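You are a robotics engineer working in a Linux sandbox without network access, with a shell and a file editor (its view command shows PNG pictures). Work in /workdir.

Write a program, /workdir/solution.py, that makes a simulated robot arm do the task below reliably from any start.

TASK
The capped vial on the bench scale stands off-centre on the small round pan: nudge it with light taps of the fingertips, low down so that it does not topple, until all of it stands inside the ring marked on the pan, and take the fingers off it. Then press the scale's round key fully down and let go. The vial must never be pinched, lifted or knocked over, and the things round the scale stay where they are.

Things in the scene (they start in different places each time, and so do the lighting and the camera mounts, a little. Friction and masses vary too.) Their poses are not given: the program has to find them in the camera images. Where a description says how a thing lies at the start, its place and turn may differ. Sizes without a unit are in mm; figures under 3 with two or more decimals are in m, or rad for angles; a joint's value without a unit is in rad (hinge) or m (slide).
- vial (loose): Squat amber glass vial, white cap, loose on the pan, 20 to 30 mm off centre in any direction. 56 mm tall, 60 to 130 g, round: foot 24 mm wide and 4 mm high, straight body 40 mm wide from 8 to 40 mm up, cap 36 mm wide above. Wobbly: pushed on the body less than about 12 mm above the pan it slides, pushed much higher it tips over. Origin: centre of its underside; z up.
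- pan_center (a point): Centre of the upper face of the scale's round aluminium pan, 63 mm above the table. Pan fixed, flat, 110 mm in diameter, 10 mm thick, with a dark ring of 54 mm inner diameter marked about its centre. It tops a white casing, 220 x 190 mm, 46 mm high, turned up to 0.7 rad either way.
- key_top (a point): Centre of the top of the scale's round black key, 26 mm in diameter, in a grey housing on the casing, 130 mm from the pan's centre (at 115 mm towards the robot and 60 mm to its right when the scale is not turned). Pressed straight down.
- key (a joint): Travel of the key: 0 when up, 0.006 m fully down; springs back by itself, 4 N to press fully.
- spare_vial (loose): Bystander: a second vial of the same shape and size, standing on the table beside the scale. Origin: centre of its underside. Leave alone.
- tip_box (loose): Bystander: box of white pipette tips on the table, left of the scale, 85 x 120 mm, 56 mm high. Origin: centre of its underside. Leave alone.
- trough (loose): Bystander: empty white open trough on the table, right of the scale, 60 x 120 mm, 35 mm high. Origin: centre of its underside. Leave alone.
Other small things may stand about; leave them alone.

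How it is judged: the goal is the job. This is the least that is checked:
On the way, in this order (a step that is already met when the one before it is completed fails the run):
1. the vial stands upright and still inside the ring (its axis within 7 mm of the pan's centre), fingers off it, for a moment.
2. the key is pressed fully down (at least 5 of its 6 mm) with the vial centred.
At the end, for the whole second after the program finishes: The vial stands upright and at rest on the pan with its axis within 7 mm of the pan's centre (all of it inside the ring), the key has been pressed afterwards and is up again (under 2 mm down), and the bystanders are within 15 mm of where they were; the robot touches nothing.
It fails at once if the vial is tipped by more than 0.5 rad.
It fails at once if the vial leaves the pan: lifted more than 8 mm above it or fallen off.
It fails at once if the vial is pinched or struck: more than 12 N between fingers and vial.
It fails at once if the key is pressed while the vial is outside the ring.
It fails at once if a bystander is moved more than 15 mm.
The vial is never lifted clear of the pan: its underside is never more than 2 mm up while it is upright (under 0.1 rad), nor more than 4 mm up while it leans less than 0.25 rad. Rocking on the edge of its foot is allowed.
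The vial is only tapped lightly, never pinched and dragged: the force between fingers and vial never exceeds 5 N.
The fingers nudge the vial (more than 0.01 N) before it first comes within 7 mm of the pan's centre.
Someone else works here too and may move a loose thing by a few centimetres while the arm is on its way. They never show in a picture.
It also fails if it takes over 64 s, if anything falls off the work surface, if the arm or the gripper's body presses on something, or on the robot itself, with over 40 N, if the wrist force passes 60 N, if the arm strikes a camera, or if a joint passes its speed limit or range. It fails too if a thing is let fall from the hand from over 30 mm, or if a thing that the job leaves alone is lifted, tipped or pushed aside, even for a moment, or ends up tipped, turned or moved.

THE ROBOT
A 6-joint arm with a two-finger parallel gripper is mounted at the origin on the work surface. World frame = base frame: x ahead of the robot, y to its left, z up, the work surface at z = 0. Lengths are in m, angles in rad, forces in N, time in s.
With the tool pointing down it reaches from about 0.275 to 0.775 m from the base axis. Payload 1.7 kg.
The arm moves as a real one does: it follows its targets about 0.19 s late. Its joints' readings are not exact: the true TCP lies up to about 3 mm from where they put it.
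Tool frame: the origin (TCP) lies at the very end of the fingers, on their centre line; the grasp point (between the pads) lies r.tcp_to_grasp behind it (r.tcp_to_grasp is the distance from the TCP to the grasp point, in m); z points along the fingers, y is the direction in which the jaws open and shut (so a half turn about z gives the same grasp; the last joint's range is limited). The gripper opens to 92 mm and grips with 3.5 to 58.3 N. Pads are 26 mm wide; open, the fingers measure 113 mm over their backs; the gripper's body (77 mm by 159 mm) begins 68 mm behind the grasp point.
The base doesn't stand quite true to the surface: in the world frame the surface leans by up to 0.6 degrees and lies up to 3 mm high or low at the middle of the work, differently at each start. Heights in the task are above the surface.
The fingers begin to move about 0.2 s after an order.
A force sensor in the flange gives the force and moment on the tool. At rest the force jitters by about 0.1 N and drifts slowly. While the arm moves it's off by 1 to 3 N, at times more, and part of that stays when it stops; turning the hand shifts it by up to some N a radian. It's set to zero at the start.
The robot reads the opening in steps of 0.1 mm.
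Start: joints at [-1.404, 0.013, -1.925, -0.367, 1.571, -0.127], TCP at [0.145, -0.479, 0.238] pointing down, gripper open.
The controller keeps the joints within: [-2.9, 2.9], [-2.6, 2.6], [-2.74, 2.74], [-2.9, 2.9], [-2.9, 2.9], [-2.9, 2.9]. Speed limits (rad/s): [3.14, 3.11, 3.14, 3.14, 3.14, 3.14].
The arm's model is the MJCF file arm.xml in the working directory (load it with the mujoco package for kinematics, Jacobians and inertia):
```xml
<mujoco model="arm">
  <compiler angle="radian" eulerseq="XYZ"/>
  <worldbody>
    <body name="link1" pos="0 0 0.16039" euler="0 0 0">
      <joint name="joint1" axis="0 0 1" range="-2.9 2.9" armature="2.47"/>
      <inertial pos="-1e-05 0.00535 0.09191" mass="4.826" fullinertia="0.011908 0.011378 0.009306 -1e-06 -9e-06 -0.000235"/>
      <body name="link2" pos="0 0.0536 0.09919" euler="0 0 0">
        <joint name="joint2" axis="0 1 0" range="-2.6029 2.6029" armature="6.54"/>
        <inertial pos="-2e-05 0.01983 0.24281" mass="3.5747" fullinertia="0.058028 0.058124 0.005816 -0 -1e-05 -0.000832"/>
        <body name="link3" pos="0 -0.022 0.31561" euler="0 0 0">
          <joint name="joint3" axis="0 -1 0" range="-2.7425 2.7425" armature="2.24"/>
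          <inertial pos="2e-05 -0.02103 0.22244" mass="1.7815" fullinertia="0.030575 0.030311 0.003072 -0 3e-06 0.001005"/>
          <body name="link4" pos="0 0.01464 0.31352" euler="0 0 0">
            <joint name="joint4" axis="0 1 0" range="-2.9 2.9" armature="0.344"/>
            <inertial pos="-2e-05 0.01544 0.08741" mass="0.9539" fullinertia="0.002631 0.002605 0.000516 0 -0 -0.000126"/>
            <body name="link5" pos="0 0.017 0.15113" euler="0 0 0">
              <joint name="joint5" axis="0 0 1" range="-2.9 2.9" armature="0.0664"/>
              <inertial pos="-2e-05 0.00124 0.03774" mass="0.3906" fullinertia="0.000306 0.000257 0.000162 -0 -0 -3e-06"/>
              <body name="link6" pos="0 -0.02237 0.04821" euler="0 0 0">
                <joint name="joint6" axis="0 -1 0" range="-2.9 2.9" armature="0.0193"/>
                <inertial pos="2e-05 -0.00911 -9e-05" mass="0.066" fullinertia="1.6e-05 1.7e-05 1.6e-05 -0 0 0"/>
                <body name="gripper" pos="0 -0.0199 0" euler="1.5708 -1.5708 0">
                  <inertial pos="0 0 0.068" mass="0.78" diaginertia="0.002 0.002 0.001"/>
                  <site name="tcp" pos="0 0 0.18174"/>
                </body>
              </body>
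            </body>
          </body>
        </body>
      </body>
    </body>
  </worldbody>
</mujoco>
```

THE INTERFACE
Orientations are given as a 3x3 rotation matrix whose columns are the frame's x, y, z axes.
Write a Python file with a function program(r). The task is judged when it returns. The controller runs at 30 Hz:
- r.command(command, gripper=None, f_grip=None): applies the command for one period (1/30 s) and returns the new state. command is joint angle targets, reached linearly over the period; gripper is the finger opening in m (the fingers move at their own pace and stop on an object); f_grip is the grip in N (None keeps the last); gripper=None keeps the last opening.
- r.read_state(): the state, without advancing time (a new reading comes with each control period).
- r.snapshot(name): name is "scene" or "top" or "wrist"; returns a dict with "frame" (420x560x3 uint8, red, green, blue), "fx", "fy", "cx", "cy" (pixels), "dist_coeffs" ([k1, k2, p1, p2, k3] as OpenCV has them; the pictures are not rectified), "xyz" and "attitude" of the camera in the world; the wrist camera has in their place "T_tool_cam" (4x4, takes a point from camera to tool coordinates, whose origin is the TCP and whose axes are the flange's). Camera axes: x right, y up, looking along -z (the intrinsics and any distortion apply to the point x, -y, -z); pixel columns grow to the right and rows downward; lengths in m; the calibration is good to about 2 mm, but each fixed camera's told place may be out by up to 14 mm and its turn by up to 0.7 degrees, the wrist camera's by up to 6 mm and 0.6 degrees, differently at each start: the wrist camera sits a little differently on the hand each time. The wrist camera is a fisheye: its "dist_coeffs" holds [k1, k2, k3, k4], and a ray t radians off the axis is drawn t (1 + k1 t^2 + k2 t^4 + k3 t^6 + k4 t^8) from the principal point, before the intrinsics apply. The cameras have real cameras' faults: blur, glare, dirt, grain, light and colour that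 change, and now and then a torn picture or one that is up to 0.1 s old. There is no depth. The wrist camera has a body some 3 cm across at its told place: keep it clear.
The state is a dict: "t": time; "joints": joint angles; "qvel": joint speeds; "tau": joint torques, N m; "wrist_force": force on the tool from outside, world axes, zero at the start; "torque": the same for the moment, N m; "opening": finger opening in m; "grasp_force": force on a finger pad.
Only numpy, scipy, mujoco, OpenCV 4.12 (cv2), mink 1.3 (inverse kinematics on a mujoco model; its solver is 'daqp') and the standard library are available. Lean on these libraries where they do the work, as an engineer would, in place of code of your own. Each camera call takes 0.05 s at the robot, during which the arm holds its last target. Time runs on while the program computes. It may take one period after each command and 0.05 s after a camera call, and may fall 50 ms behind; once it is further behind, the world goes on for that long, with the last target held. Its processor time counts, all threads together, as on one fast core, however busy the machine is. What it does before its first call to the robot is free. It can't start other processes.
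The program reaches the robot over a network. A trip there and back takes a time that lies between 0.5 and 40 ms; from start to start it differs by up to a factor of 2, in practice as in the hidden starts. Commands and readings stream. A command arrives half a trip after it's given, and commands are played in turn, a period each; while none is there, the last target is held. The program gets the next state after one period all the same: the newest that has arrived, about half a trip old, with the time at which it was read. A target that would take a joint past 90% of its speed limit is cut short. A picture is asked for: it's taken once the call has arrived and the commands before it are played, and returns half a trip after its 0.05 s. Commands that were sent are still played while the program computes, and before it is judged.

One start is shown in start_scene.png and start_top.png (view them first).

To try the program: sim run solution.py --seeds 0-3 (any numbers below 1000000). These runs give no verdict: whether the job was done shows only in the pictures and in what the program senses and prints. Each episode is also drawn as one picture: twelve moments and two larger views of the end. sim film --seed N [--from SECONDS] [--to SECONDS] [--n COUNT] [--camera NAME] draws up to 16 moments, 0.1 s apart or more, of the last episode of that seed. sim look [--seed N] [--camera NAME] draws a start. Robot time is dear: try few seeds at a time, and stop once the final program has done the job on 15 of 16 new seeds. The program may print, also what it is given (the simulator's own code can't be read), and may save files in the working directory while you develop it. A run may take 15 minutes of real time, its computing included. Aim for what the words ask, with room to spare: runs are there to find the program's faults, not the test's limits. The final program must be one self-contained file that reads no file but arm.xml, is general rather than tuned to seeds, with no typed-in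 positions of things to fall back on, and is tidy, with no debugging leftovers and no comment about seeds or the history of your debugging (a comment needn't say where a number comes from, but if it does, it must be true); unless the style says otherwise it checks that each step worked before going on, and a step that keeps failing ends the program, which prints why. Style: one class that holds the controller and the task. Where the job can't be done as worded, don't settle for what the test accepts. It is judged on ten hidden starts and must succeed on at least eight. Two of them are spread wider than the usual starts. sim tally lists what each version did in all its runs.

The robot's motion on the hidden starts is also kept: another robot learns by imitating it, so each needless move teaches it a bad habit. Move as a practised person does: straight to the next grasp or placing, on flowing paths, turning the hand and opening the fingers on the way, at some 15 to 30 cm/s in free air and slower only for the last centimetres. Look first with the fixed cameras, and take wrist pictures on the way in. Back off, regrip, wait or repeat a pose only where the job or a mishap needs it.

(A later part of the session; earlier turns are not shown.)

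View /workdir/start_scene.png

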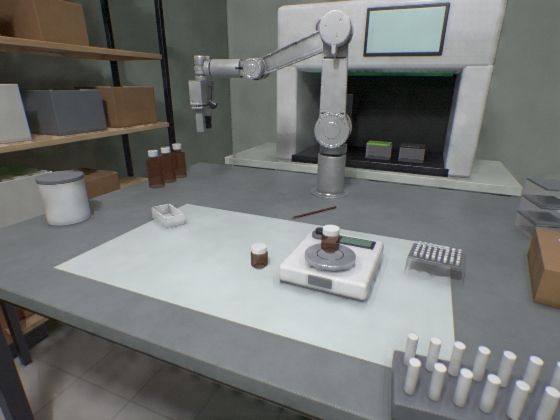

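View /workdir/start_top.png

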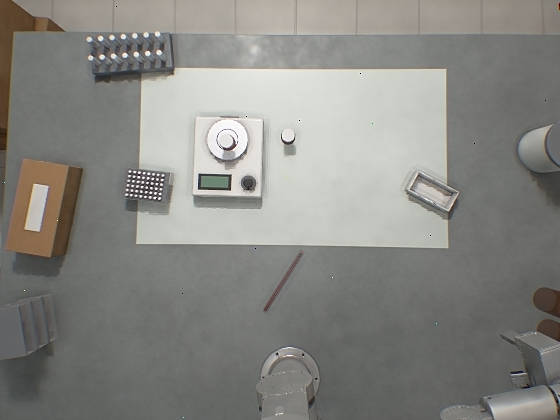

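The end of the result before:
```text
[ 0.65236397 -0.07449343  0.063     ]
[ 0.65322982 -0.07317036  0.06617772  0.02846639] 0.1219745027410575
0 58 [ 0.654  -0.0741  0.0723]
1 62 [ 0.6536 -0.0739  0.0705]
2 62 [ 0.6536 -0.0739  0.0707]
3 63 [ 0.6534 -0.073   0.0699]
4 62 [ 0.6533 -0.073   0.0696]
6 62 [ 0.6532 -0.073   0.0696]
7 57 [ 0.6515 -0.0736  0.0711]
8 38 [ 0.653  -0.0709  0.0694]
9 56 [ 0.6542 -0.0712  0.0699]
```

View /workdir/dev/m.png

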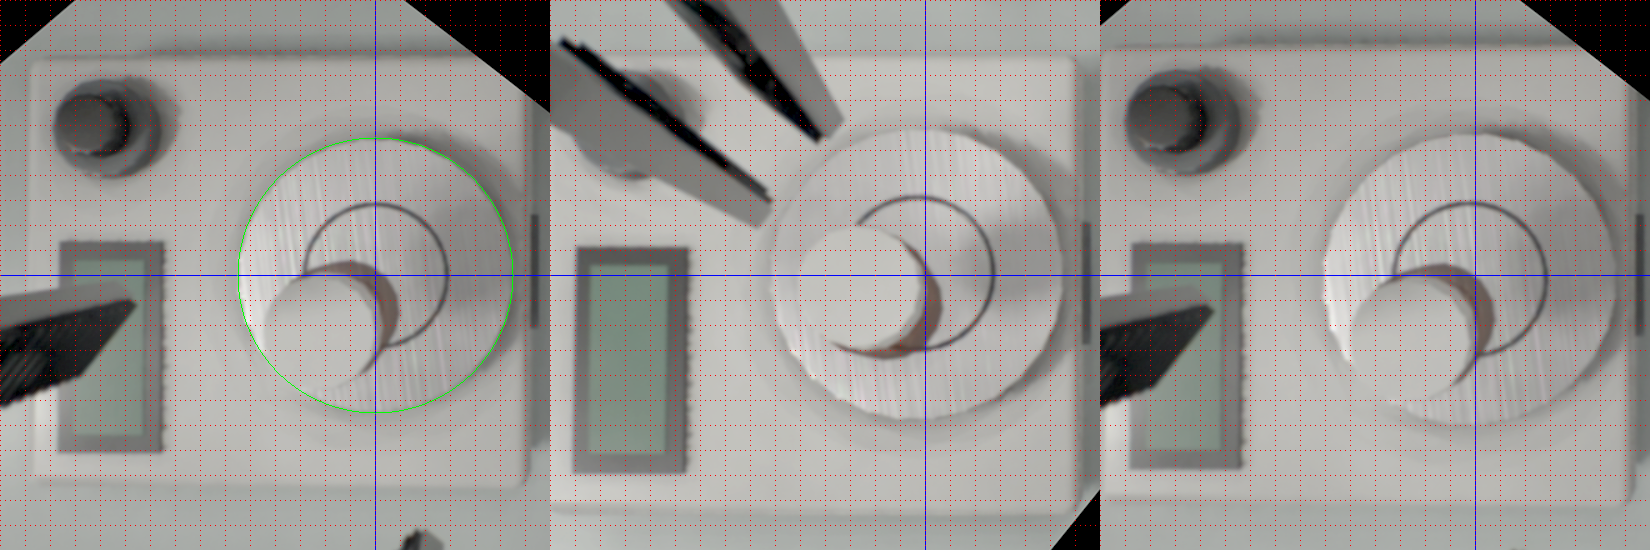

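```bash
cd /workdir; cat > solution.py <<'E'
"""Tap the vial into the ring on the scale's pan, then press the scale's key.

The top camera finds the scale and shows which way the vial has to go. The wrist camera,
calibrated against the fingers it sees, measures ring and vial on the way in and after each
tap. The fingers stand a little apart and tap side by side, so that the round vial cannot
slip off to either side. The key is pressed by feel.
"""
from types import SimpleNamespace

import cv2
import mink
import mujoco
import numpy as np
from scipy.optimize import least_squares
from scipy.spatial.transform import Rotation

RATE = 30.0
UP = np.array([0.0, 0.0, 1.0])

# The scale, in a frame at the pan's centre that turns with the casing.
PAN_HEIGHT = 0.063
RING_RADIUS = 0.0285                      # middle of the marked line
KEY = np.array([-0.115, -0.060, 0.003])
KEY_HOUSING_RADIUS = 0.020
KEY_HOUSING_TOP = -0.008
DISPLAY = np.array([-0.116, 0.033, -0.016])
DISPLAY_FRAME = (0.0225, 0.045)           # half sizes
DISPLAY_SCREEN = (0.0155, 0.038)

# The vial, as circles (radius, height).
VIAL_RADIUS = 0.020
VIAL_HEIGHT = 0.056
VIAL_GLASS = ((0.012, 0.0), (0.020, 0.008), (0.020, 0.040))
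VIAL_CAP = ((0.018, 0.043), (0.018, 0.056))

# The fingers, in the tool frame.
FINGER_HALF_WIDTH = 0.0135
FINGER_THICKNESS = 0.0094                 # pad face to back, at the tip
FINGER_TAPER = 0.02

# Tapping.
TAP_OPENING = 0.016
SEAT = 0.031                              # TCP to the axis of a vial touching both fingers
TAP_HEIGHT = 0.005                        # fingertips above the pan
TAP_LEAN = 0.04                           # the tips lead, so they meet the vial at its lowest
TAP_STROKE = 0.011
EASE_OFF = 0.002
STAND_OFF = 0.011                         # gap to the vial while the fingers come down
CLEAR_HEIGHT = VIAL_HEIGHT + 0.018
CENTRED = 0.003
WRIST_TURN = 2.82

# Pressing.
KEY_TRAVEL = 0.006
KEY_HOVER = 0.010
KEY_FORCE = 7.0


def unit(v):
    return v / np.linalg.norm(v)


def heading(yaw):
    return np.array([np.cos(yaw), np.sin(yaw), 0.0])


def wrap(angle):
    return (angle + np.pi) % (2 * np.pi) - np.pi


def circle(centre, radius, n=32):
    a = np.linspace(0, 2 * np.pi, n, endpoint=False)
    return centre + radius * np.c_[np.cos(a), np.sin(a), np.zeros(n)]


def sample(image, uv):
    return cv2.remap(image, uv.astype(np.float32), None, cv2.INTER_LINEAR)


def parabola_peak(a, b, c):
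    """Offset from the middle one of three equally spaced samples to their peak."""
    return np.clip(0.5 * (a - c) / np.minimum(a - 2 * b + c, -1e-9), -1, 1)


def row_peaks(rows):
    """Sub-sample place and height of the maximum of each row."""
    i, k = np.arange(len(rows)), rows[:, 1:-1].argmax(1) + 1
    return k + parabola_peak(rows[i, k - 1], rows[i, k], rows[i, k + 1]), rows[i, k]


def best_match(image, template):
    """Score and sub-pixel shift of the template from the middle of the image."""
    score = cv2.matchTemplate(image, template, cv2.TM_CCOEFF_NORMED)
    _, best, _, (u, v) = cv2.minMaxLoc(score[1:-1, 1:-1])
    at = np.array([u + 1 + parabola_peak(*score[v + 1, u:u + 3]),
                   v + 1 + parabola_peak(*score[v:v + 3, u + 1])])
    return best, at - (np.array(score.shape[::-1]) - 1) / 2


def darkness(rgb, size):
    """How much darker than their surroundings things under `size` pixels across are, 0 to 1."""
    grey = rgb.mean(2, dtype=np.float32)
    around = cv2.morphologyEx(grey, cv2.MORPH_CLOSE, np.ones((size, size), np.uint8))
    return (around - grey) / (around + 4)


def amberness(rgb):
    """Redness against the picture's own white, largely independent of brightness."""
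    rgb = rgb.astype(np.float32)
    white = np.median(rgb[::4, ::4].reshape(-1, 3), axis=0) + 1
    red, green, blue = cv2.split(rgb / white)
    return np.clip((red - (green + blue) / 2) / (red + 0.25), 0, 0.3)


class VialCentring:
    def __init__(self, robot):
        cv2.setNumThreads(1)
        self.robot = robot
        self.model = mujoco.MjModel.from_xml_path("arm.xml")
        self.planned = mink.Configuration(self.model)
        self.measured = mink.Configuration(self.model)
        self.tcp_task = mink.FrameTask("tcp", "site", position_cost=1.0, orientation_cost=0.3)
        self.limits = [mink.ConfigurationLimit(self.model)]

        self.state = robot.read_state()
        self.planned.update(self.state["joints"])
        tool = self.tool_pose()
        # A hand pose is x, y, z of the TCP, the yaw of the tool's x axis and a lean along it.
        self.goal = np.r_[tool[:3, 3], np.arctan2(tool[1, 0], tool[0, 0]), 0.0]
        self.strokes = []
        self.opening = None

        self.finger_edges = []
        self.camera_error = np.zeros(7)
        self.pan = self.vial = self.scale_yaw = None

    # ---------------------------------------------------------------- pictures

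    def tool_pose(self):
        self.measured.update(self.state["joints"])
        return self.measured.get_transform_frame_to_world("tcp", "site").as_matrix()

    def picture(self, name):
        """A picture with its camera's pose in the world, in OpenCV's camera axes."""
        shot = self.robot.snapshot(name)
        self.state = self.robot.read_state()
        view = SimpleNamespace(
            rgb=shot["frame"], fisheye=name == "wrist", dist=np.asarray(shot["dist_coeffs"], float),
            K=np.array([[shot["fx"], 0, shot["cx"]], [0, shot["fy"], shot["cy"]], [0, 0, 1]]))
        flip = np.diag([1.0, -1.0, -1.0])
        if view.fisheye:
            mount = np.asarray(shot["T_tool_cam"])
            view.R, view.at = mount[:3, :3] @ flip, mount[:3, 3]
            self.calibrate_on_fingers(view)
            tool = self.tool_pose()
            view.R = tool[:3, :3] @ Rotation.from_rotvec(self.camera_error[3:6]).as_matrix() @ view.R
            view.at = tool[:3, :3] @ (view.at + self.camera_error[:3]) + tool[:3, 3]
        else:
            view.R, view.at = np.asarray(shot["attitude"]) @ flip, np.asarray(shot["xyz"])
        return view

    def calibrate_on_fingers(self, view):
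        """Refine where the wrist camera sits on the hand from the outline of the fingers.

        `view` has the told pose in the tool frame. The unknowns are a shift, a turn and an
        apparent thickening of the outline; edge points of all pictures so far are used.
        """
        def pixels(points, error=np.zeros(6)):
            R = Rotation.from_rotvec(error[3:]).as_matrix() @ view.R
            local = (points - view.at - error[:3]) @ R
            return cv2.fisheye.projectPoints(local[None], np.zeros(3), np.zeros(3), view.K, view.dist)[0][0]

        points, along, outward = [], [], []
        for side in (-1, 1):
            back = self.state["opening"] / 2 + FINGER_THICKNESS
            for up in np.linspace(0.003, 0.036, 14):
                points.append([FINGER_HALF_WIDTH, side * (back + FINGER_TAPER * up), -up])
                along.append([0, side * FINGER_TAPER, -1])
                outward.append([0, side, 0])
            for inset in np.linspace(0.0015, 0.005, 6):
                points.append([FINGER_HALF_WIDTH, side * (back - inset), 0])
                along.append([0, 1, 0])
                outward.append([0, 0, 1])
        points = np.array(points)
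        uv = pixels(points)
        normal = (pixels(points + 1e-4 * np.array(along)) - uv) @ [[0, 1], [-1, 0]]
        normal *= np.sign(np.sum(normal * (pixels(points + 1e-4 * np.array(outward)) - uv), 1))[:, None]
        normal /= np.linalg.norm(normal, axis=1)[:, None]
        jacobian = np.stack([(pixels(points, 1e-4 * e) - uv) / 1e-4 for e in np.eye(6)])

        grey = cv2.GaussianBlur(view.rgb.mean(2, dtype=np.float32), (0, 0), 0.8)

        def contrast(at, normal):
            outer, inner = sample(grey, at + normal), sample(grey, at - normal)
            return outer - inner, outer + inner + 6

        shifts = np.mgrid[-8:9, -8:9, -7:8:2].reshape(3, -1).T * 1e-3
        trials = uv + np.tensordot(shifts, jacobian[:3], 1)
        step, level = contrast(trials, 1.5 * normal)
        coarse = trials[np.tanh(4 * step / level).sum(1).argmax()]

        offsets = np.arange(-4, 4.1, 0.5)
        step, level = contrast(coarse[:, None] + offsets[:, None] * normal[:, None], normal[:, None])
        place, height = row_peaks(step)
        seen = (height > 0.06 * level.mean(1)) & (np.abs(place - 8) < 7)
        edge = coarse + (offsets[0] + 0.5 * place)[:, None] * normal
        rows = np.c_[np.einsum("kij,ij->ik", jacobian, normal), np.ones(len(uv)), np.sum((edge - uv) * normal, 1)]
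        self.finger_edges.extend(rows[seen])
        if len(self.finger_edges) < 20:
            return

        rows = np.array(self.finger_edges)
        spread = np.array([0.004] * 3 + [0.005] * 3 + [0.4])
        A, b = rows[:, :7] * spread, rows[:, 7]
        weight = np.ones(len(b))
        for tolerance in (4, 2, 1, 0.5, 0.4, 0.4):
            x = np.linalg.solve((A.T * weight) @ A + 0.3 * np.eye(7), (A.T * weight) @ b)
            weight = 1 / (1 + ((A @ x - b) / tolerance) ** 2) ** 2
        self.camera_error = x * spread

    @staticmethod
    def plan(view, centre, half, pixel):
        """The picture redrawn on the level plane through `centre`; columns along x, rows along y."""
        n = round(half / pixel)
        corner = centre - [n * pixel, n * pixel, 0] - view.at
        to_ray = view.R.T @ np.c_[[pixel, 0, 0], [0, pixel, 0], corner]
        make = cv2.fisheye.initUndistortRectifyMap if view.fisheye else cv2.initUndistortRectifyMap
        maps = make(view.K, view.dist, np.linalg.inv(to_ray), np.eye(3), (2 * n + 1,) * 2, cv2.CV_32FC1)
        return cv2.remap(view.rgb, *maps, cv2.INTER_LINEAR, borderMode=cv2.BORDER_REPLICATE)

    @staticmethod
    def onto_plane(view, points, z):
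        """Where the camera sees `points` against the level plane at height z."""
        ray = points - view.at
        return view.at + ray * (z - view.at[2]) / ray[..., 2:]

    def sketch(self, view, shapes, centre, half, pixel):
        """How convex shapes, each (corner points, shade), would look in `plan`."""
        n, fine = round(half / pixel), 3
        canvas = np.zeros((fine * (2 * n + 1),) * 2, np.float32)
        for points, shade in shapes:
            at = ((self.onto_plane(view, points, centre[2]) - centre)[:, :2] / pixel + n) * fine + 1
            cv2.fillConvexPoly(canvas, cv2.convexHull(np.rint(16 * at).astype(np.int32)), shade, shift=4)
        return cv2.resize(canvas, (2 * n + 1,) * 2, interpolation=cv2.INTER_AREA)

    @staticmethod
    def ring_shapes(pan, shade):
        return [(circle(pan, RING_RADIUS + 0.0015), shade), (circle(pan, RING_RADIUS - 0.0015), 0.0)]

    @staticmethod
    def vial_shapes(foot, glass=1.0, cap=0.0):
        return [(np.vstack([circle(foot + h * UP, r) for r, h in part]), shade)
                for part, shade in ((VIAL_GLASS, glass), (VIAL_CAP, cap))]

    def scale_shapes(self, pan, yaw):
        turn = Rotation.from_euler("z", yaw).as_matrix()
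        corners = np.array([[1, 1, 0], [1, -1, 0], [-1, -1, 0], [-1, 1, 0]])
        return self.ring_shapes(pan, 0.6) + [
            (pan + (DISPLAY + corners * [*DISPLAY_FRAME, 0]) @ turn.T, 1.0),
            (pan + (DISPLAY + corners * [*DISPLAY_SCREEN, 0]) @ turn.T, 0.5),
            (circle(pan + turn @ [*KEY[:2], KEY_HOUSING_TOP], KEY_HOUSING_RADIUS), 0.9)]

    def match_scale(self, view, pan, yaws, reach, pixel):
        """Best (score, pan centre, yaw) of the scale's dark marks within `reach` of `pan`."""
        middle, half = pan - 0.06 * heading(np.mean(yaws)), 0.13
        image = darkness(self.plan(view, middle, half + reach, pixel), round(0.055 / pixel) | 1)
        found = []
        for yaw in yaws:
            centre = middle + 0.06 * heading(yaw)
            score, shift = best_match(image, self.sketch(view, self.scale_shapes(centre, yaw), middle, half, pixel))
            found.append((score, centre + np.r_[shift * pixel, 0], yaw))
        return max(found, key=lambda f: f[0])

    def find_scale(self, view):
        """Search the arm's whole working area; returns (score, pan centre, yaw)."""
        _, pan, yaw = self.match_scale(view, np.array([0.58, 0, PAN_HEIGHT]), np.arange(-1.2, 1.21, 0.1), 0.32, 0.004)
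        return self.match_scale(view, pan, yaw + np.arange(-0.09, 0.091, 0.015), 0.016, 0.002)

    def find_vial(self, view, pan, pixel, shade=0.0):
        """(score, foot) of the amber vial on the pan; `shade` lets darkness count as well."""
        foot, score = pan.copy(), 0.0
        for reach in (0.055, 0.014, 0.006, 0.004):
            middle = self.onto_plane(view, foot + 0.024 * UP, pan[2])
            outline = self.onto_plane(view, self.vial_shapes(foot)[0][0], pan[2])
            half = np.abs(outline - middle).max() + 0.008
            rgb = self.plan(view, middle, half + reach, pixel)
            image = amberness(rgb)
            if shade:
                image += shade * darkness(rgb, round(0.02 / pixel) | 1)
            score, shift = best_match(image, self.sketch(view, self.vial_shapes(foot), middle, half, pixel))
            foot = self.onto_plane(view, middle + np.r_[shift * pixel, 0], pan[2] + 0.024) - 0.024 * UP
        return score, foot

    def find_ring(self, view, pan, reach, pixel=0.001):
        """(score, centre) of the ring near `pan`, taken to lie at that height."""
        half = RING_RADIUS + 0.006
        image = np.minimum(darkness(self.plan(view, pan, half + reach, pixel), round(0.007 / pixel) | 1), 0.4)
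        score, shift = best_match(image, self.sketch(view, self.ring_shapes(pan, 1.0), pan, half, pixel))
        return score, pan + np.r_[shift * pixel, 0]

    def fit_ring(self, view, pan, foot):
        """(share of the ring seen, its centre in space); its size tells how far away it is."""
        pixel, half, n = 0.0004, 0.04, 120
        grey = cv2.GaussianBlur(self.plan(view, pan, half, pixel).mean(2, dtype=np.float32), (0, 0), 1.2)
        hidden = cv2.dilate(self.sketch(view, self.vial_shapes(foot, 1.0, 1.0), pan, half, 2 * pixel), np.ones((7, 7)))
        spokes = circle(0.0, 1.0, n)[:, :2]
        radii = RING_RADIUS + np.arange(-16, 17) * pixel
        profile = sample(grey, (spokes[:, None] * radii[:, None] + half) / pixel)
        beside = (profile[:, :-12] + profile[:, 12:]) / 2
        place, depth = row_peaks((beside - profile[:, 6:-6]) / (beside + 4))
        points = spokes * (radii[6] + place * pixel)[:, None]
        seen = (sample(hidden, (points[None] + half) / (2 * pixel))[0] < 0.5) & (depth > 0.1)
        if seen.sum() < 0.2 * n:
            return 0.0, pan
        fit = least_squares(lambda p: 1e3 * (np.linalg.norm(points[seen] - p[:2], axis=1) - p[2]),
                            [0, 0, RING_RADIUS], loss="soft_l1", f_scale=0.15, x_scale=1e-3, ftol=1e-4)
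        centre = view.at + (pan + [*fit.x[:2], 0] - view.at) * RING_RADIUS / fit.x[2]
        return np.sum(np.abs(fit.fun) < 0.5) / n, centre
E
cd dev; cat > off.py <<'E'
import sys,os,pickle,time,numpy as np,cv2
os.chdir('/workdir');sys.path.insert(0,'/workdir')
from solution import *
class Fake:
    def __init__(s): s.st={'joints':np.array([-1.404, 0.013, -1.925, -0.367, 1.571, -0.127]),'opening':.0919}
    def read_state(s): return s.st
    def snapshot(s,n): return s.shot
def pic(c,shot,st=None):
    c.robot.shot=shot
    if st: c.robot.st=st
    return c.picture('top' if 'xyz' in shot else 'wrist')
def draw(c,v,pan,foot,half=.08,pixel=.0005,yaw=None):
    im=c.plan(v,pan,half,pixel);im=(255*(im/np.percentile(im,99.5).clip(1)).clip(0,1)**.8).astype('uint8');n=round(half/pixel)
    for (p,_),col in zip(c.vial_shapes(foot)+[(circle(pan,RING_RADIUS),0)]+(c.scale_shapes(pan,yaw)[2:] if yaw is not None else []),[(0,255,0),(0,120,255),(255,0,0)]+[(255,255,0)]*3):
        at=(c.onto_plane(v,p,pan[2])-pan)[:,:2]/pixel+n
        o=im.copy();cv2.polylines(o,[cv2.convexHull(np.rint(at*16).astype('i4'))],True,col,1,cv2.LINE_AA,4);im=cv2.addWeighted(im,.5,o,.5,0)
    return im
def mont(ims,w,f='dev/m.png'):
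    ims=ims+[ims[0]*0]*(-len(ims)%w);cv2.imwrite(f,np.vstack([np.hstack(ims[i:i+w]) for i in range(0,len(ims),w)])[...,::-1])
np.set_printoptions(precision=1,suppress=True,linewidth=200)
E
cat > t1.py <<'E'
from off import *
ims=[]
for k in range(11):
    d=pickle.load(open(f'dev/s{k}.pkl','rb'));c=VialCentring(Fake())
    v=pic(c,d['top']);t=time.process_time();s,pan,yaw=c.find_scale(v);t=time.process_time()-t
    sr,ring=c.find_ring(v,pan,.008);sv,foot=c.find_vial(v,ring,.001,.3)
    ims.append(draw(c,v,ring,foot,.15,.001,yaw))
    w=pic(c,d['scene']);s2,p2,_=c.match_scale(w,pan,[yaw],.07,.002);s3,f2=c.find_vial(w,p2,.002)
    ims.append(draw(c,w,p2,f2,.15,.001,yaw))
    pic(c,d['wrist'])
    print(k,f'{t:.2f} {s:.2f} {yaw:.2f} {sr:.2f} {sv:.2f}',pan*1e3,(ring-pan)[:2]*1e3,(foot-ring)[:2]*1e3,f'{s2:.2f} {s3:.2f}',(f2-p2)[:2]*1e3,(p2-pan)[:2]*1e3,len(c.finger_edges),c.camera_error[:6]*1e3)
o,l=pickle.load(open('dev/p1.pkl','rb'));c=VialCentring(Fake());pan=np.array([.66,-.06,.063])
for i in (0,1,2,3,4,6,9):
    t=time.process_time();v=pic(c,*o[i]);t1=time.process_time();s,p=c.find_ring(v,pan,.04);sv,f=c.find_vial(v,p,.001);sr,pan=c.fit_ring(v,p,f)
    print(i,f'{t1-t:.3f} {time.process_time()-t1:.3f} {s:.2f} {sv:.2f} {sr:.2f}',pan*1e3,(f-p)*1e3,c.camera_error*1e3);ims.append(draw(c,v,p,f,.06,.0004))
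mont(ims,6)
E
python t1.py
```

View /workdir/dev/m.png

```text
0 0.07 0.71 -0.68 0.54 0.86 [660.4 -73.3  63. ] [0.  0.3] [ 1.3 16.1] 0.56 0.92 [ 3. 15.] [-38.5 -13.8] 38 [ 7.2  0.3 -7.9  3.6  0.1 -6.6]
1 0.07 0.56 0.12 0.63 0.83 [630.5  -9.5  63. ] [0.2 0.9] [-12.3  -1.5] 0.52 0.94 [-16.2   1.8] [16.8 15. ] 37 [ 3.5  1.9 -7.   4.8 -0.2 -7.8]
2 0.05 0.69 -0.60 0.47 0.84 [648.6 -51.6  63. ] [-0.6  1.4] [ 7.1 -8.7] 0.43 0.81 [  5.4 -13.6] [-26.9 -19.2] 29 [ 8.4 -2.1 -5.6 -0.  -2.1 -0.9]
3 0.05 0.63 0.63 0.49 0.81 [534.6  25.8  63. ] [-1.  -0.4] [ 5.1 16. ] 0.51 0.92 [-2.1 11.5] [ 38.1 -12.2] 29 [ 0.8  2.5  0.1 -3.   1.7  1.6]
4 0.05 0.63 -0.57 0.55 0.87 [686.3   3.1  63. ] [ 0.4 -0.2] [-23.1   2.9] 0.46 0.81 [-23.7   7.4] [ 0.2 11.5] 40 [ 3.2 -2.  -2.   3.1  3.9 -5.6]
5 0.08 0.77 -0.17 0.54 0.88 [ 686.8 -120.9   63. ] [-0.2  0.6] [  3.3 -25.8] 0.49 0.79 [  0.1 -25.9] [ 5.4 -1.9] 40 [-1.1 -2.8  3.4 -0.6  4.3  3.1]
6 0.07 0.56 -0.38 0.52 0.87 [706.9 107.7  63. ] [0.1 1.4] [ 3.  12.3] 0.45 0.94 [-0.   9.1] [-21.2   8.3] 37 [ 4.1  3.7 -8.1  4.6  0.7 -6.1]
7 0.08 0.63 -0.31 0.46 0.83 [665.  -60.9  63. ] [-1.1  1.5] [-20.8  -6.3] 0.54 0.90 [-23.2  -4.1] [ -4.3 -13. ] 40 [-5.3 -2.4 -3.2  2.6 -0.1 -3.1]
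8 0.07 0.70 0.42 0.76 0.81 [561.5 117.7  63. ] [-0.3 -0.9] [ -3.2 -11.4] 0.53 0.88 [-13.  -14.9] [27.5 11.7] 26 [ 6.  -2.9 -9.  -3.1 -1.2  5. ]
9 0.06 0.74 -0.50 0.46 0.86 [624.4 -90.9  63. ] [-0.2  1.2] [13.6 -2.5] 0.49 0.80 [13.1  0. ] [0.6 8.2] 31 [ 7.5 -2.3 -5.1 -4.7  1.   0.3]
10 0.05 0.63 0.39 0.51 0.76 [650.2  64.3  63. ] [-0.5  0.3] [-9.1  2.9] 0.60 0.93 [-11.8   3.9] [-10.   -0.4] 37 [ 4.1 -0.2 -8.4  6.6 -1.9 -9.8]
0 0.009 0.012 0.55 0.89 0.68 [654.2 -72.   65.7] [ 0.7 16.9 -0. ] [  2.3  -3.    0.7  -1.    2.5   2.  -78.9]
1 0.007 0.012 0.57 0.91 0.68 [654.1 -73.1  65.1] [ 0.2 16.7  0. ] [ 2.9 -2.8  1.2  3.5  1.1 -4.7 42.7]
2 0.007 0.011 0.58 0.92 0.68 [653.4 -73.   66. ] [ 0.5 16.9  0. ] [  2.2  -2.9   0.5  -1.2   4.    2.3 -35.3]
3 0.007 0.014 0.63 0.87 0.62 [653.3 -73.2  65.7] [ 0.1 16.   0. ] [ 2.  -3.   0.4 -1.5  4.8  2.3 -5.9]
4 0.010 0.017 0.61 0.91 0.61 [653.2 -73.4  66. ] [ 0.2 15.9  0. ] [ 1.9 -3.1  0.3 -2.3  6.1  2.2 21.6]
6 0.007 0.012 0.61 0.91 0.61 [653.2 -73.5  66.3] [ 0.3 16.   0. ] [ 1.8 -3.2  0.1 -3.1  7.3  1.9 71.5]
9 0.008 0.012 0.55 0.93 0.59 [653.7 -71.5  65.7] [-0.3 15.6  0. ] [ 1.6 -3.4 -0.  -3.7  8.6  1.6 70.4]
```

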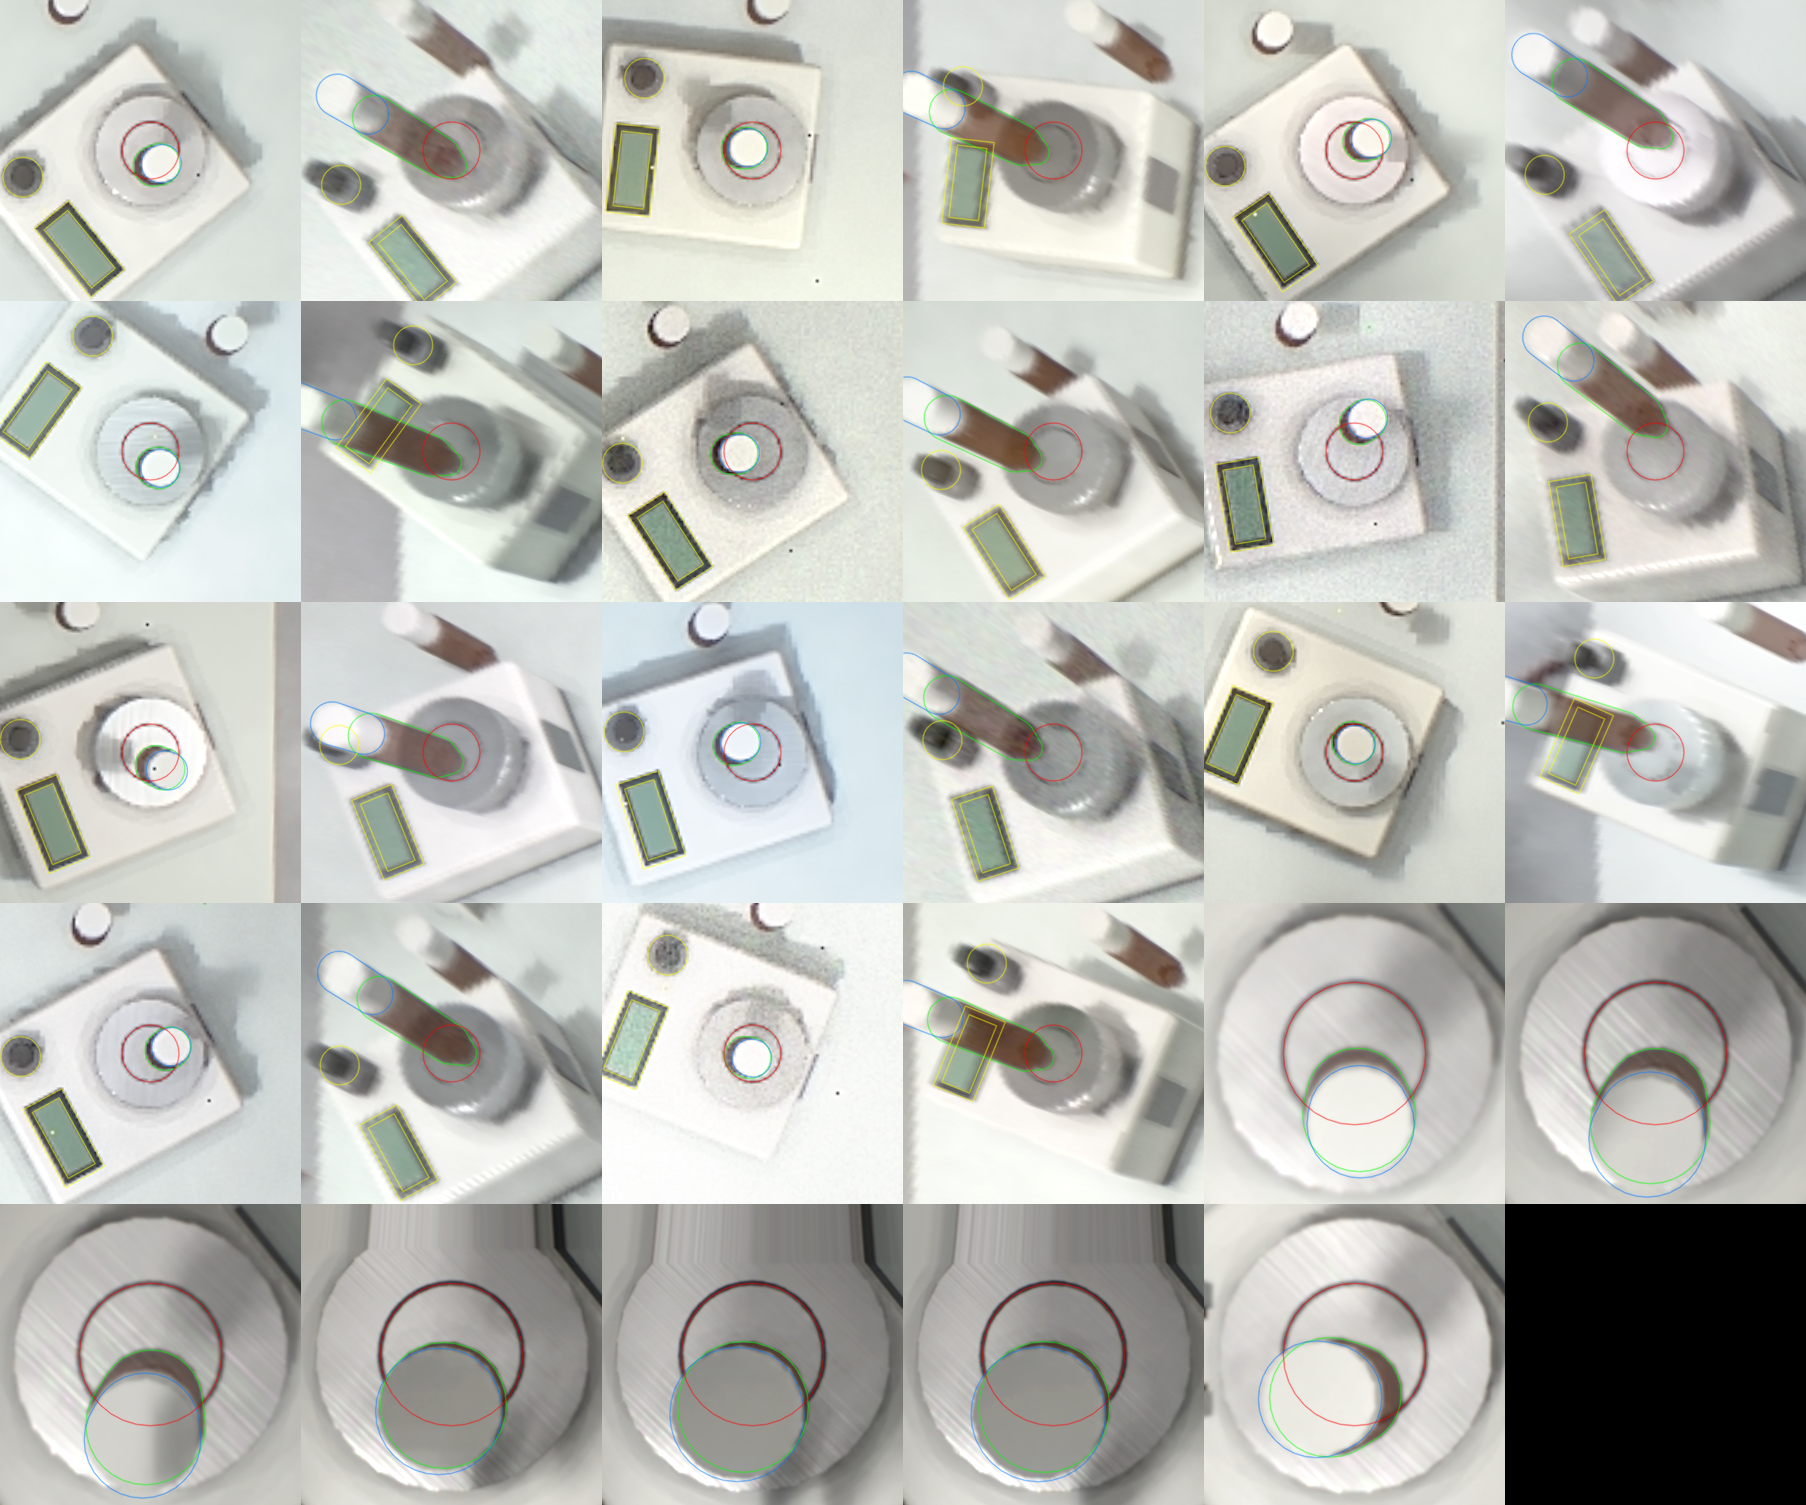

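```bash
cd /workdir; cat >> solution.py <<'E'

    def survey(self):
        """Find scale and vial with the fixed cameras, before the arm moves."""
        for _ in range(6):
            top = self.picture("top")
            scale_score, pan, self.scale_yaw = self.find_scale(top)
            _, self.pan = self.find_ring(top, pan, 0.005)
            vial_score, self.vial = self.find_vial(top, self.pan, 0.001, shade=0.3)
            if scale_score > 0.35 and vial_score > 0.5:
                break
        else:
            raise RuntimeError("the top camera does not show the scale with the vial on it")
        # Seeing the same vial in the scene camera ties that camera's picture to the pan.
        scene = self.picture("scene")
        _, pan, _ = self.match_scale(scene, self.pan, [self.scale_yaw], 0.07, 0.002)
        score, foot = self.find_vial(scene, pan, 0.002)
        tied = foot - (self.vial - self.pan)
        self.scene_pan = tied if score > 0.6 and np.linalg.norm(tied - pan) < 0.02 else None

    def look(self, still):
        """Measure ring and vial with the wrist camera; heights are only taken from a still hand."""
        for _ in range(6):
            view = self.picture("wrist")
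            ring_score, pan = self.find_ring(view, self.pan, 0.055)
            vial_score, foot = self.find_vial(view, pan, 0.001)
            seen, centre = self.fit_ring(view, pan, foot)
            if ring_score > 0.3 and vial_score > 0.6 and seen > 0.25 and abs(centre[2] - PAN_HEIGHT) < 0.02:
                in_plane = self.onto_plane(view, centre, pan[2])
                offset = (foot - in_plane) * (view.at[2] - centre[2]) / (view.at[2] - pan[2])
                self.pan = centre if still else np.r_[centre[:2], pan[2]]
                self.vial = self.pan + offset
                return
            self.run(0.1)
        raise RuntimeError("the wrist camera does not show the ring and the vial")

    def seen_off_centre(self):
        """The vial's offset if the scene camera shows that it has left the ring again, or None."""
        if self.scene_pan is None:
            return None
        for _ in range(2):
            score, foot = self.find_vial(self.picture("scene"), self.scene_pan, 0.002)
            if score < 0.6 or np.linalg.norm(foot - self.scene_pan) < 0.013:
                return None
        return foot - self.scene_pan

    # ------------------------------------------------------------------ motion

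    def move(self, pose, duration, delay=0.0):
        """Add a smooth stroke from the last goal to `pose`; strokes that overlap blend."""
        self.strokes.append(SimpleNamespace(span=pose - self.goal, duration=duration, clock=-delay))
        self.goal = np.array(pose)

    def shift(self, by, duration, delay=0.0):
        self.move(self.goal + np.r_[by, 0, 0], duration, delay)

    def travel_time(self, pose):
        span = pose - self.goal
        cruise = max(np.linalg.norm(span[:3]) / SPEED, abs(span[3]) / TURN_SPEED)
        return cruise + RAMP if cruise > RAMP else max(2 * np.sqrt(cruise * RAMP), 0.3)

    def time_left(self):
        return max((s.duration - s.clock for s in self.strokes), default=0.0)

    def setpoint(self):
        pose = self.goal.copy()
        for stroke in self.strokes:
            pose -= stroke.span * (1 - progress(stroke.clock, stroke.duration))
        return pose

    def halt(self):
        self.goal, self.strokes = self.setpoint(), []

    def step(self):
        """Play one control period of the strokes."""
        for stroke in self.strokes:
            stroke.clock += 1 / RATE
        self.strokes = [s for s in self.strokes if s.clock < s.duration]
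        pose = self.setpoint()
        turn = Rotation.from_euler("ZYX", [pose[3], -pose[4], np.pi]).as_matrix()
        self.tcp_task.set_target(mink.SE3.from_rotation_and_translation(mink.SO3.from_matrix(turn), pose[:3]))
        for _ in range(2):
            velocity = mink.solve_ik(self.planned, [self.tcp_task], 1.0, "daqp", damping=1e-4, limits=self.limits)
            self.planned.integrate_inplace(velocity, 1.0)
        self.state = self.robot.command(self.planned.q, gripper=self.opening)

    def run(self, seconds, guard=np.inf):
        """Play the strokes for a time. Stops and returns False if the force changes by `guard`."""
        rest = self.state["wrist_force"]
        for _ in range(round(seconds * RATE)):
            self.step()
            if np.linalg.norm(self.state["wrist_force"] - rest) > guard:
                self.halt()
                return False
        return True

    def finish(self, guard=np.inf):
        """Play the strokes to their end and let the arm catch up."""
        if not self.run(self.time_left() + LAG, guard):
            return False
        if np.linalg.norm(self.tool_pose()[:3, 3] - self.goal[:3]) > 0.005:
            raise RuntimeError("the hand does not get to where it is sent")
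        return True

    # -------------------------------------------------------------------- task

    def error(self):
        """The way the vial still has to go."""
        return self.pan - self.vial

    def behind_vial(self, gap, height, keep_yaw=0.0):
        """Hand pose `gap` short of touching the vial, facing the pan's centre as far as the wrist allows.

        The present yaw stays if it is within `keep_yaw` of that direction.
        """
        way = unit(self.error())
        wanted, yaw = np.arctan2(way[1], way[0]), self.goal[3]
        if abs(wrap(wanted - yaw)) > keep_yaw:
            spot = self.vial - (SEAT + gap) * way
            arm = np.arctan2(spot[1], spot[0]) - np.arcsin(ARM_SIDE_OFFSET / np.linalg.norm(spot[:2]))
            options = np.clip(wanted + np.array([-2, 0, 2]) * np.pi, arm - WRIST_TURN, arm + WRIST_TURN)
            options = options[np.abs(wrap(options - wanted)) < MAX_SKEW]
            yaw = options[np.argmin(np.abs(options - yaw) + 4 * np.abs(wrap(options - wanted)))]
        return np.r_[self.vial - SEAT * heading(yaw) - gap * way + height * UP, yaw, TAP_LEAN]

    def rise(self):
        """Draw back from the vial and start upwards, to pass over its cap."""
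        self.shift(-0.006 * heading(self.goal[3]), 0.35)
        self.shift(max(self.pan[2] + CLEAR_HEIGHT - self.goal[2], 0) * UP, 0.7)

    def approach(self):
        """Bring the fingers down behind the vial, correcting the path from wrist pictures."""
        pose = self.behind_vial(STAND_OFF, LOOK_HEIGHT)
        self.move(pose, self.travel_time(pose))
        self.run(self.time_left() + LAG / 3)
        self.look(still=False)
        self.opening = TAP_OPENING
        for _ in range(4):
            pose = self.behind_vial(STAND_OFF, CLEAR_HEIGHT, keep_yaw=0.1)
            self.move(pose, max(self.travel_time(pose), 0.6))
            self.run(self.time_left())
            self.look(still=False)
            pose = self.behind_vial(STAND_OFF, READY_HEIGHT, keep_yaw=MAX_SKEW)
            if np.linalg.norm((pose - self.goal)[:2]) < 0.008 and abs(pose[3] - self.goal[3]) < 0.2:
                self.move(np.r_[pose[:2], self.goal[2], pose[3:]], 0.35)
                self.move(pose, 0.75)
                return self.finish(BUMP_FORCE)
        raise RuntimeError("the vial does not stay in one place")

    def tap(self):
        """One light tap towards the centre, after which the fingers ease off."""
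        distance = np.linalg.norm(self.error())
        way = unit(self.error())
        stroke = distance / np.ceil(distance / TAP_STROKE)
        touch = self.behind_vial(0.0, TAP_HEIGHT, keep_yaw=np.pi)
        delay = 0.0
        if np.linalg.norm((touch - self.goal)[:3]) > 2.5 * EASE_OFF:
            self.move(touch - np.r_[EASE_OFF * way, 0, 0], 0.5)
            delay = 0.3
        self.move(touch + np.r_[stroke * way, 0, 0], 0.55, delay)
        self.shift(-EASE_OFF * way, 0.2, self.time_left())
        return self.finish(BUMP_FORCE)

    def tap_to_centre(self):
        """Tap until the vial is centred; False if that needs the hand on another side of it."""
        self.look(still=True)
        for _ in range(8):
            ahead = heading(self.goal[3])
            beside = np.cross(UP, ahead) @ (self.vial - self.goal[:3])
            if unit(self.error()) @ ahead < np.cos(MAX_TAP_SKEW) or abs(beside) > 0.012:
                return np.linalg.norm(self.error()) < GOOD_ENOUGH
            if not self.tap():
                return False
            self.look(still=True)
            if np.linalg.norm(self.error()) < CENTRED:
                return True
        raise RuntimeError("the taps do not bring the vial to the centre")

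    def centre_vial(self):
        for _ in range(4):
            if self.approach() and self.tap_to_centre():
                return
            self.rise()
            self.run(self.time_left() - 0.15)
        raise RuntimeError("the vial could not be centred")

    def key_top(self):
        return self.pan + Rotation.from_euler("z", self.scale_yaw).apply(KEY)

    def go_to_key(self):
        """Arc over to the key, as high as the vial makes necessary, shutting the fingers on the way."""
        above = np.r_[self.key_top() + KEY_HOVER * UP, self.goal[3], 0.0]
        back = -0.006 * heading(self.goal[3])
        path = np.linspace(self.goal[:2] + back[:2], above[:2], 30)
        distance = np.linalg.norm(path - self.vial[:2], axis=1)
        passes_vial = distance.min() < 0.05 and distance.argmin() > 0
        if passes_vial:
            self.rise()
            self.run(0.45)
        else:
            self.shift(back + 0.03 * UP, 0.5)
            self.run(0.2)
        self.opening = 0.0
        across = np.r_[above[:2], self.goal[2], above[3:]]
        duration = self.travel_time(across)
        self.move(across, duration)
        self.move(above, 0.7, duration - (0.4 if passes_vial else 0.5))
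        if not self.finish(3 * BUMP_FORCE):
            raise RuntimeError("the hand met something on the way to the key")

    def press_key(self):
        """Press until the key meets its stop, which shows as a force well above its spring's."""
        bottom = self.key_top()[2] - KEY_TRAVEL
        for _ in range(3):
            rest = self.state["wrist_force"][2]
            self.shift((bottom + 0.0025 - self.goal[2]) * UP, 0.55)
            while self.state["wrist_force"][2] - rest < KEY_FORCE and self.goal[2] > bottom - 0.008:
                if self.time_left() < 0.2:
                    self.goal[2] -= KEY_CREEP / RATE
                self.step()
            self.halt()
            stopped = self.state["wrist_force"][2] - rest >= KEY_FORCE
            pressed = stopped and self.tool_pose()[2, 3] < bottom + KEY_TRAVEL / 2
            self.shift((bottom + KEY_TRAVEL + (0.04 if pressed else KEY_HOVER) - self.goal[2]) * UP, 0.8)
            self.finish()
            if pressed:
                return
        raise RuntimeError("the key does not go down to its stop")

    def do_task(self):
        self.survey()
        for _ in range(3):
            self.centre_vial()
            self.go_to_key()
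            offset = self.seen_off_centre()
            if offset is None:
                self.press_key()
                return
            self.vial = self.pan + offset
            self.rise()
            self.run(self.time_left() - 0.15)
        raise RuntimeError("the vial does not stay inside the ring")


def program(r):
    try:
        VialCentring(r).do_task()
    except RuntimeError as problem:
        print(f"Stopped: {problem}.")
E
python - <<'E'
s=open('solution.py').read()
s=s.replace('''RATE = 30.0
UP = np.array([0.0, 0.0, 1.0])
''','''UP = np.array([0.0, 0.0, 1.0])

# The arm.
RATE = 30.0
LAG = 0.2
SPEED = 0.28
TURN_SPEED = 1.8
RAMP = 0.5                                # time to reach full speed
WRIST_TURN = 2.82                         # usable range of the last joint
ARM_SIDE_OFFSET = 0.063                   # of the hand from the plane through the base axis
''')
s=s.replace('''TAP_STROKE = 0.011''','TAP_STROKE = 0.009')
s=s.replace('''CLEAR_HEIGHT = VIAL_HEIGHT + 0.018
CENTRED = 0.003
WRIST_TURN = 2.82
''','''LOOK_HEIGHT = 0.110
CLEAR_HEIGHT = VIAL_HEIGHT + 0.018
READY_HEIGHT = 0.013                      # safe before the pan's height has been measured
MAX_SKEW = 0.45                           # between the hand's heading and the vial's way
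MAX_TAP_SKEW = 0.75
CENTRED = 0.0025
GOOD_ENOUGH = 0.004                       # not worth going round to another side for
BUMP_FORCE = 6.0
''')
s=s.replace('KEY_FORCE = 7.0\n','KEY_CREEP = 0.005\nKEY_FORCE = 7.0\n')
s=s.replace('''def circle(''','''def progress(t, duration):
    """Share of a stroke done at time t: the speed rises and falls as a cosine and is even between."""
    ramp = min(RAMP, duration / 2)

    def covered(t):
        rising = np.clip(t, 0, ramp)
        return (rising - ramp / np.pi * np.sin(np.pi * rising / ramp)) / 2 + max(t - ramp, 0)

    return (covered(t) - covered(t - duration + ramp)) / (duration - ramp)


def circle(''')
s=s.replace("self.pan = self.vial = self.scale_yaw = None","self.pan = self.vial = self.scale_yaw = self.scene_pan = None")
open('solution.py','w').write(s)
E
cat > dev/hook.py <<'E'

import pickle,os
_base=VialCentring
class VialCentring(_base):
    def __init__(s,r):
        s.rec=dict(pics=[],log=[],ev=[]);super().__init__(r);REC.append(s)
    def picture(s,n):
        st=s.state;rb=s.robot
        class W:
            def snapshot(w,n): w.shot=rb.snapshot(n);return w.shot
            def read_state(w): return rb.read_state()
        w=s.robot=W();v=super().picture(n);s.robot=rb
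        s.rec['pics'].append(dict(name=n,shot=w.shot,before=st,state=s.state,view=dict(vars(v))));return v
    def look(s,still):
        n=len(s.rec['pics']);super().look(still)
        s.rec['pics'][-1].update(pan=s.pan,vial=s.vial);T=s.tool_pose();h=heading(s.goal[3]);d=s.vial-T[:3,3]
        f=lambda a:np.round(np.array(a)*1e3,1)
        print(f"{s.state['t']:.2f} n{len(s.rec['pics'])-n} pan",f(s.pan),'off',f(s.vial-s.pan)[:2],'tool',f([d@h,np.cross(UP,h)@d,-d[2]]),f'yaw {s.goal[3]:.2f} cam',f(s.camera_error[:6]),len(s.finger_edges))
    def survey(s):
        super().survey();print('survey',np.round(s.pan*1e3),np.round((s.vial-s.pan)*1e3,1),round(s.scale_yaw,2),s.scene_pan is not None)
    def step(s):
        super().step();s.rec['log'].append((s.setpoint(),s.state))
    def seen_off_centre(s):
        o=super().seen_off_centre();v=SimpleNamespace(**s.rec['pics'][-1]['view'])
        if s.scene_pan is not None:
            sc,f=s.find_vial(v,s.scene_pan,.002);print('scene check',round(sc,2),np.round((f-s.scene_pan)*1e3,1))
        return o
    def press_key(s):
        n=len(s.rec['log']);f0=s.state['wrist_force'][2];super().press_key();L=s.rec['log'][n:];st=s.state;z=[]
        for _,x in L: s.state=x;z.append((s.tool_pose()[2,3]-s.pan[2])*1e3)
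        s.state=st;F=np.array([x['wrist_force'][2]-f0 for _,x in L]);k=F.argmax()
        print('key',' '.join(f'{a:.1f}:{b:.1f}' for a,b in list(zip(z,F))[8:k+2:2]),'peak',F.max().round(1))
REC=[]
_prog=program
def program(r):
    try: _prog(r)
    finally:
        k=0
        while os.path.exists(f'/workdir/dev/r{k}.pkl'):k+=1
        pickle.dump(REC[0].rec,open(f'/workdir/dev/r{k}.pkl','wb'));print('saved',k)
E
cat > go.sh <<'E'
cd /workdir; cat solution.py dev/hook.py > dev/logged.py; sim run dev/logged.py --seeds $1
E
mv go.sh dev/; sh dev/go.sh 0
```

```text
seed 0: ran (13.49 s)
  peaks (forces smoothed over 0.04 s; joint_speed as a share of its limit): {'wrist_N': 23.06, 'joint_speed': 0.32}
  printed:
    survey [660. -73.  63.] [ 1.3 16.1 -0. ] -0.68 True
    3.25 n1 pan [652.  -75.4  63. ] off [ 0.5 15.8] tool [ 44.2  -7.3 111.8] yaw -1.65 cam [ 7.1  0.2 -7.9  3.3  0.3 -6.1] 38
    3.92 n1 pan [650.7 -76.6  63. ] off [ 0.3 15.7] tool [46.5 -0.7 76.3] yaw -1.65 cam [  7.2  -0.8  -9.2   2.8   0.  -12.1] 73
    4.91 n1 pan [653.3 -73.2  65.9] off [ 0.7 16. ] tool [38.   3.1 10.8] yaw -1.65 cam [ 2.3 -3.   1.1 -1.5  2.3  3.2] 98
    6.24 n1 pan [653.  -73.1  65.6] off [0.6 9.3] tool [29.9 -0.1  5.3] yaw -1.65 cam [ 2.1 -3.4  1.3 -3.5  3.   2.6] 108
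    7.24 n1 pan [652.9 -73.2  65.6] off [1.  7.7] tool [29.9  0.1  5.3] yaw -1.65 cam [ 2.  -3.7  1.2 -5.1  4.   2.3] 118
    8.24 n1 pan [652.9 -73.2  65.6] off [0.2 1.4] tool [29.8  0.   4.8] yaw -1.65 cam [ 1.9 -3.8  1.2 -5.8  4.4  2.2] 129
    scene check 0.84 [ 1.3  2.  -0. ]
    key 12.7:0.0 10.9:0.0 8.1:0.4 4.8:-0.0 2.1:2.3 0.2:2.8 -0.8:2.7 -1.3:2.8 -1.6:2.9 -1.8:6.7 -2.0:12.1 -2.0:15.4 -2.1:17.1 -2.1:17.4 peak 17.4
    saved 0
seed 0 drawn, picture: /workdir/pics/film_13_0.png
1 run
```

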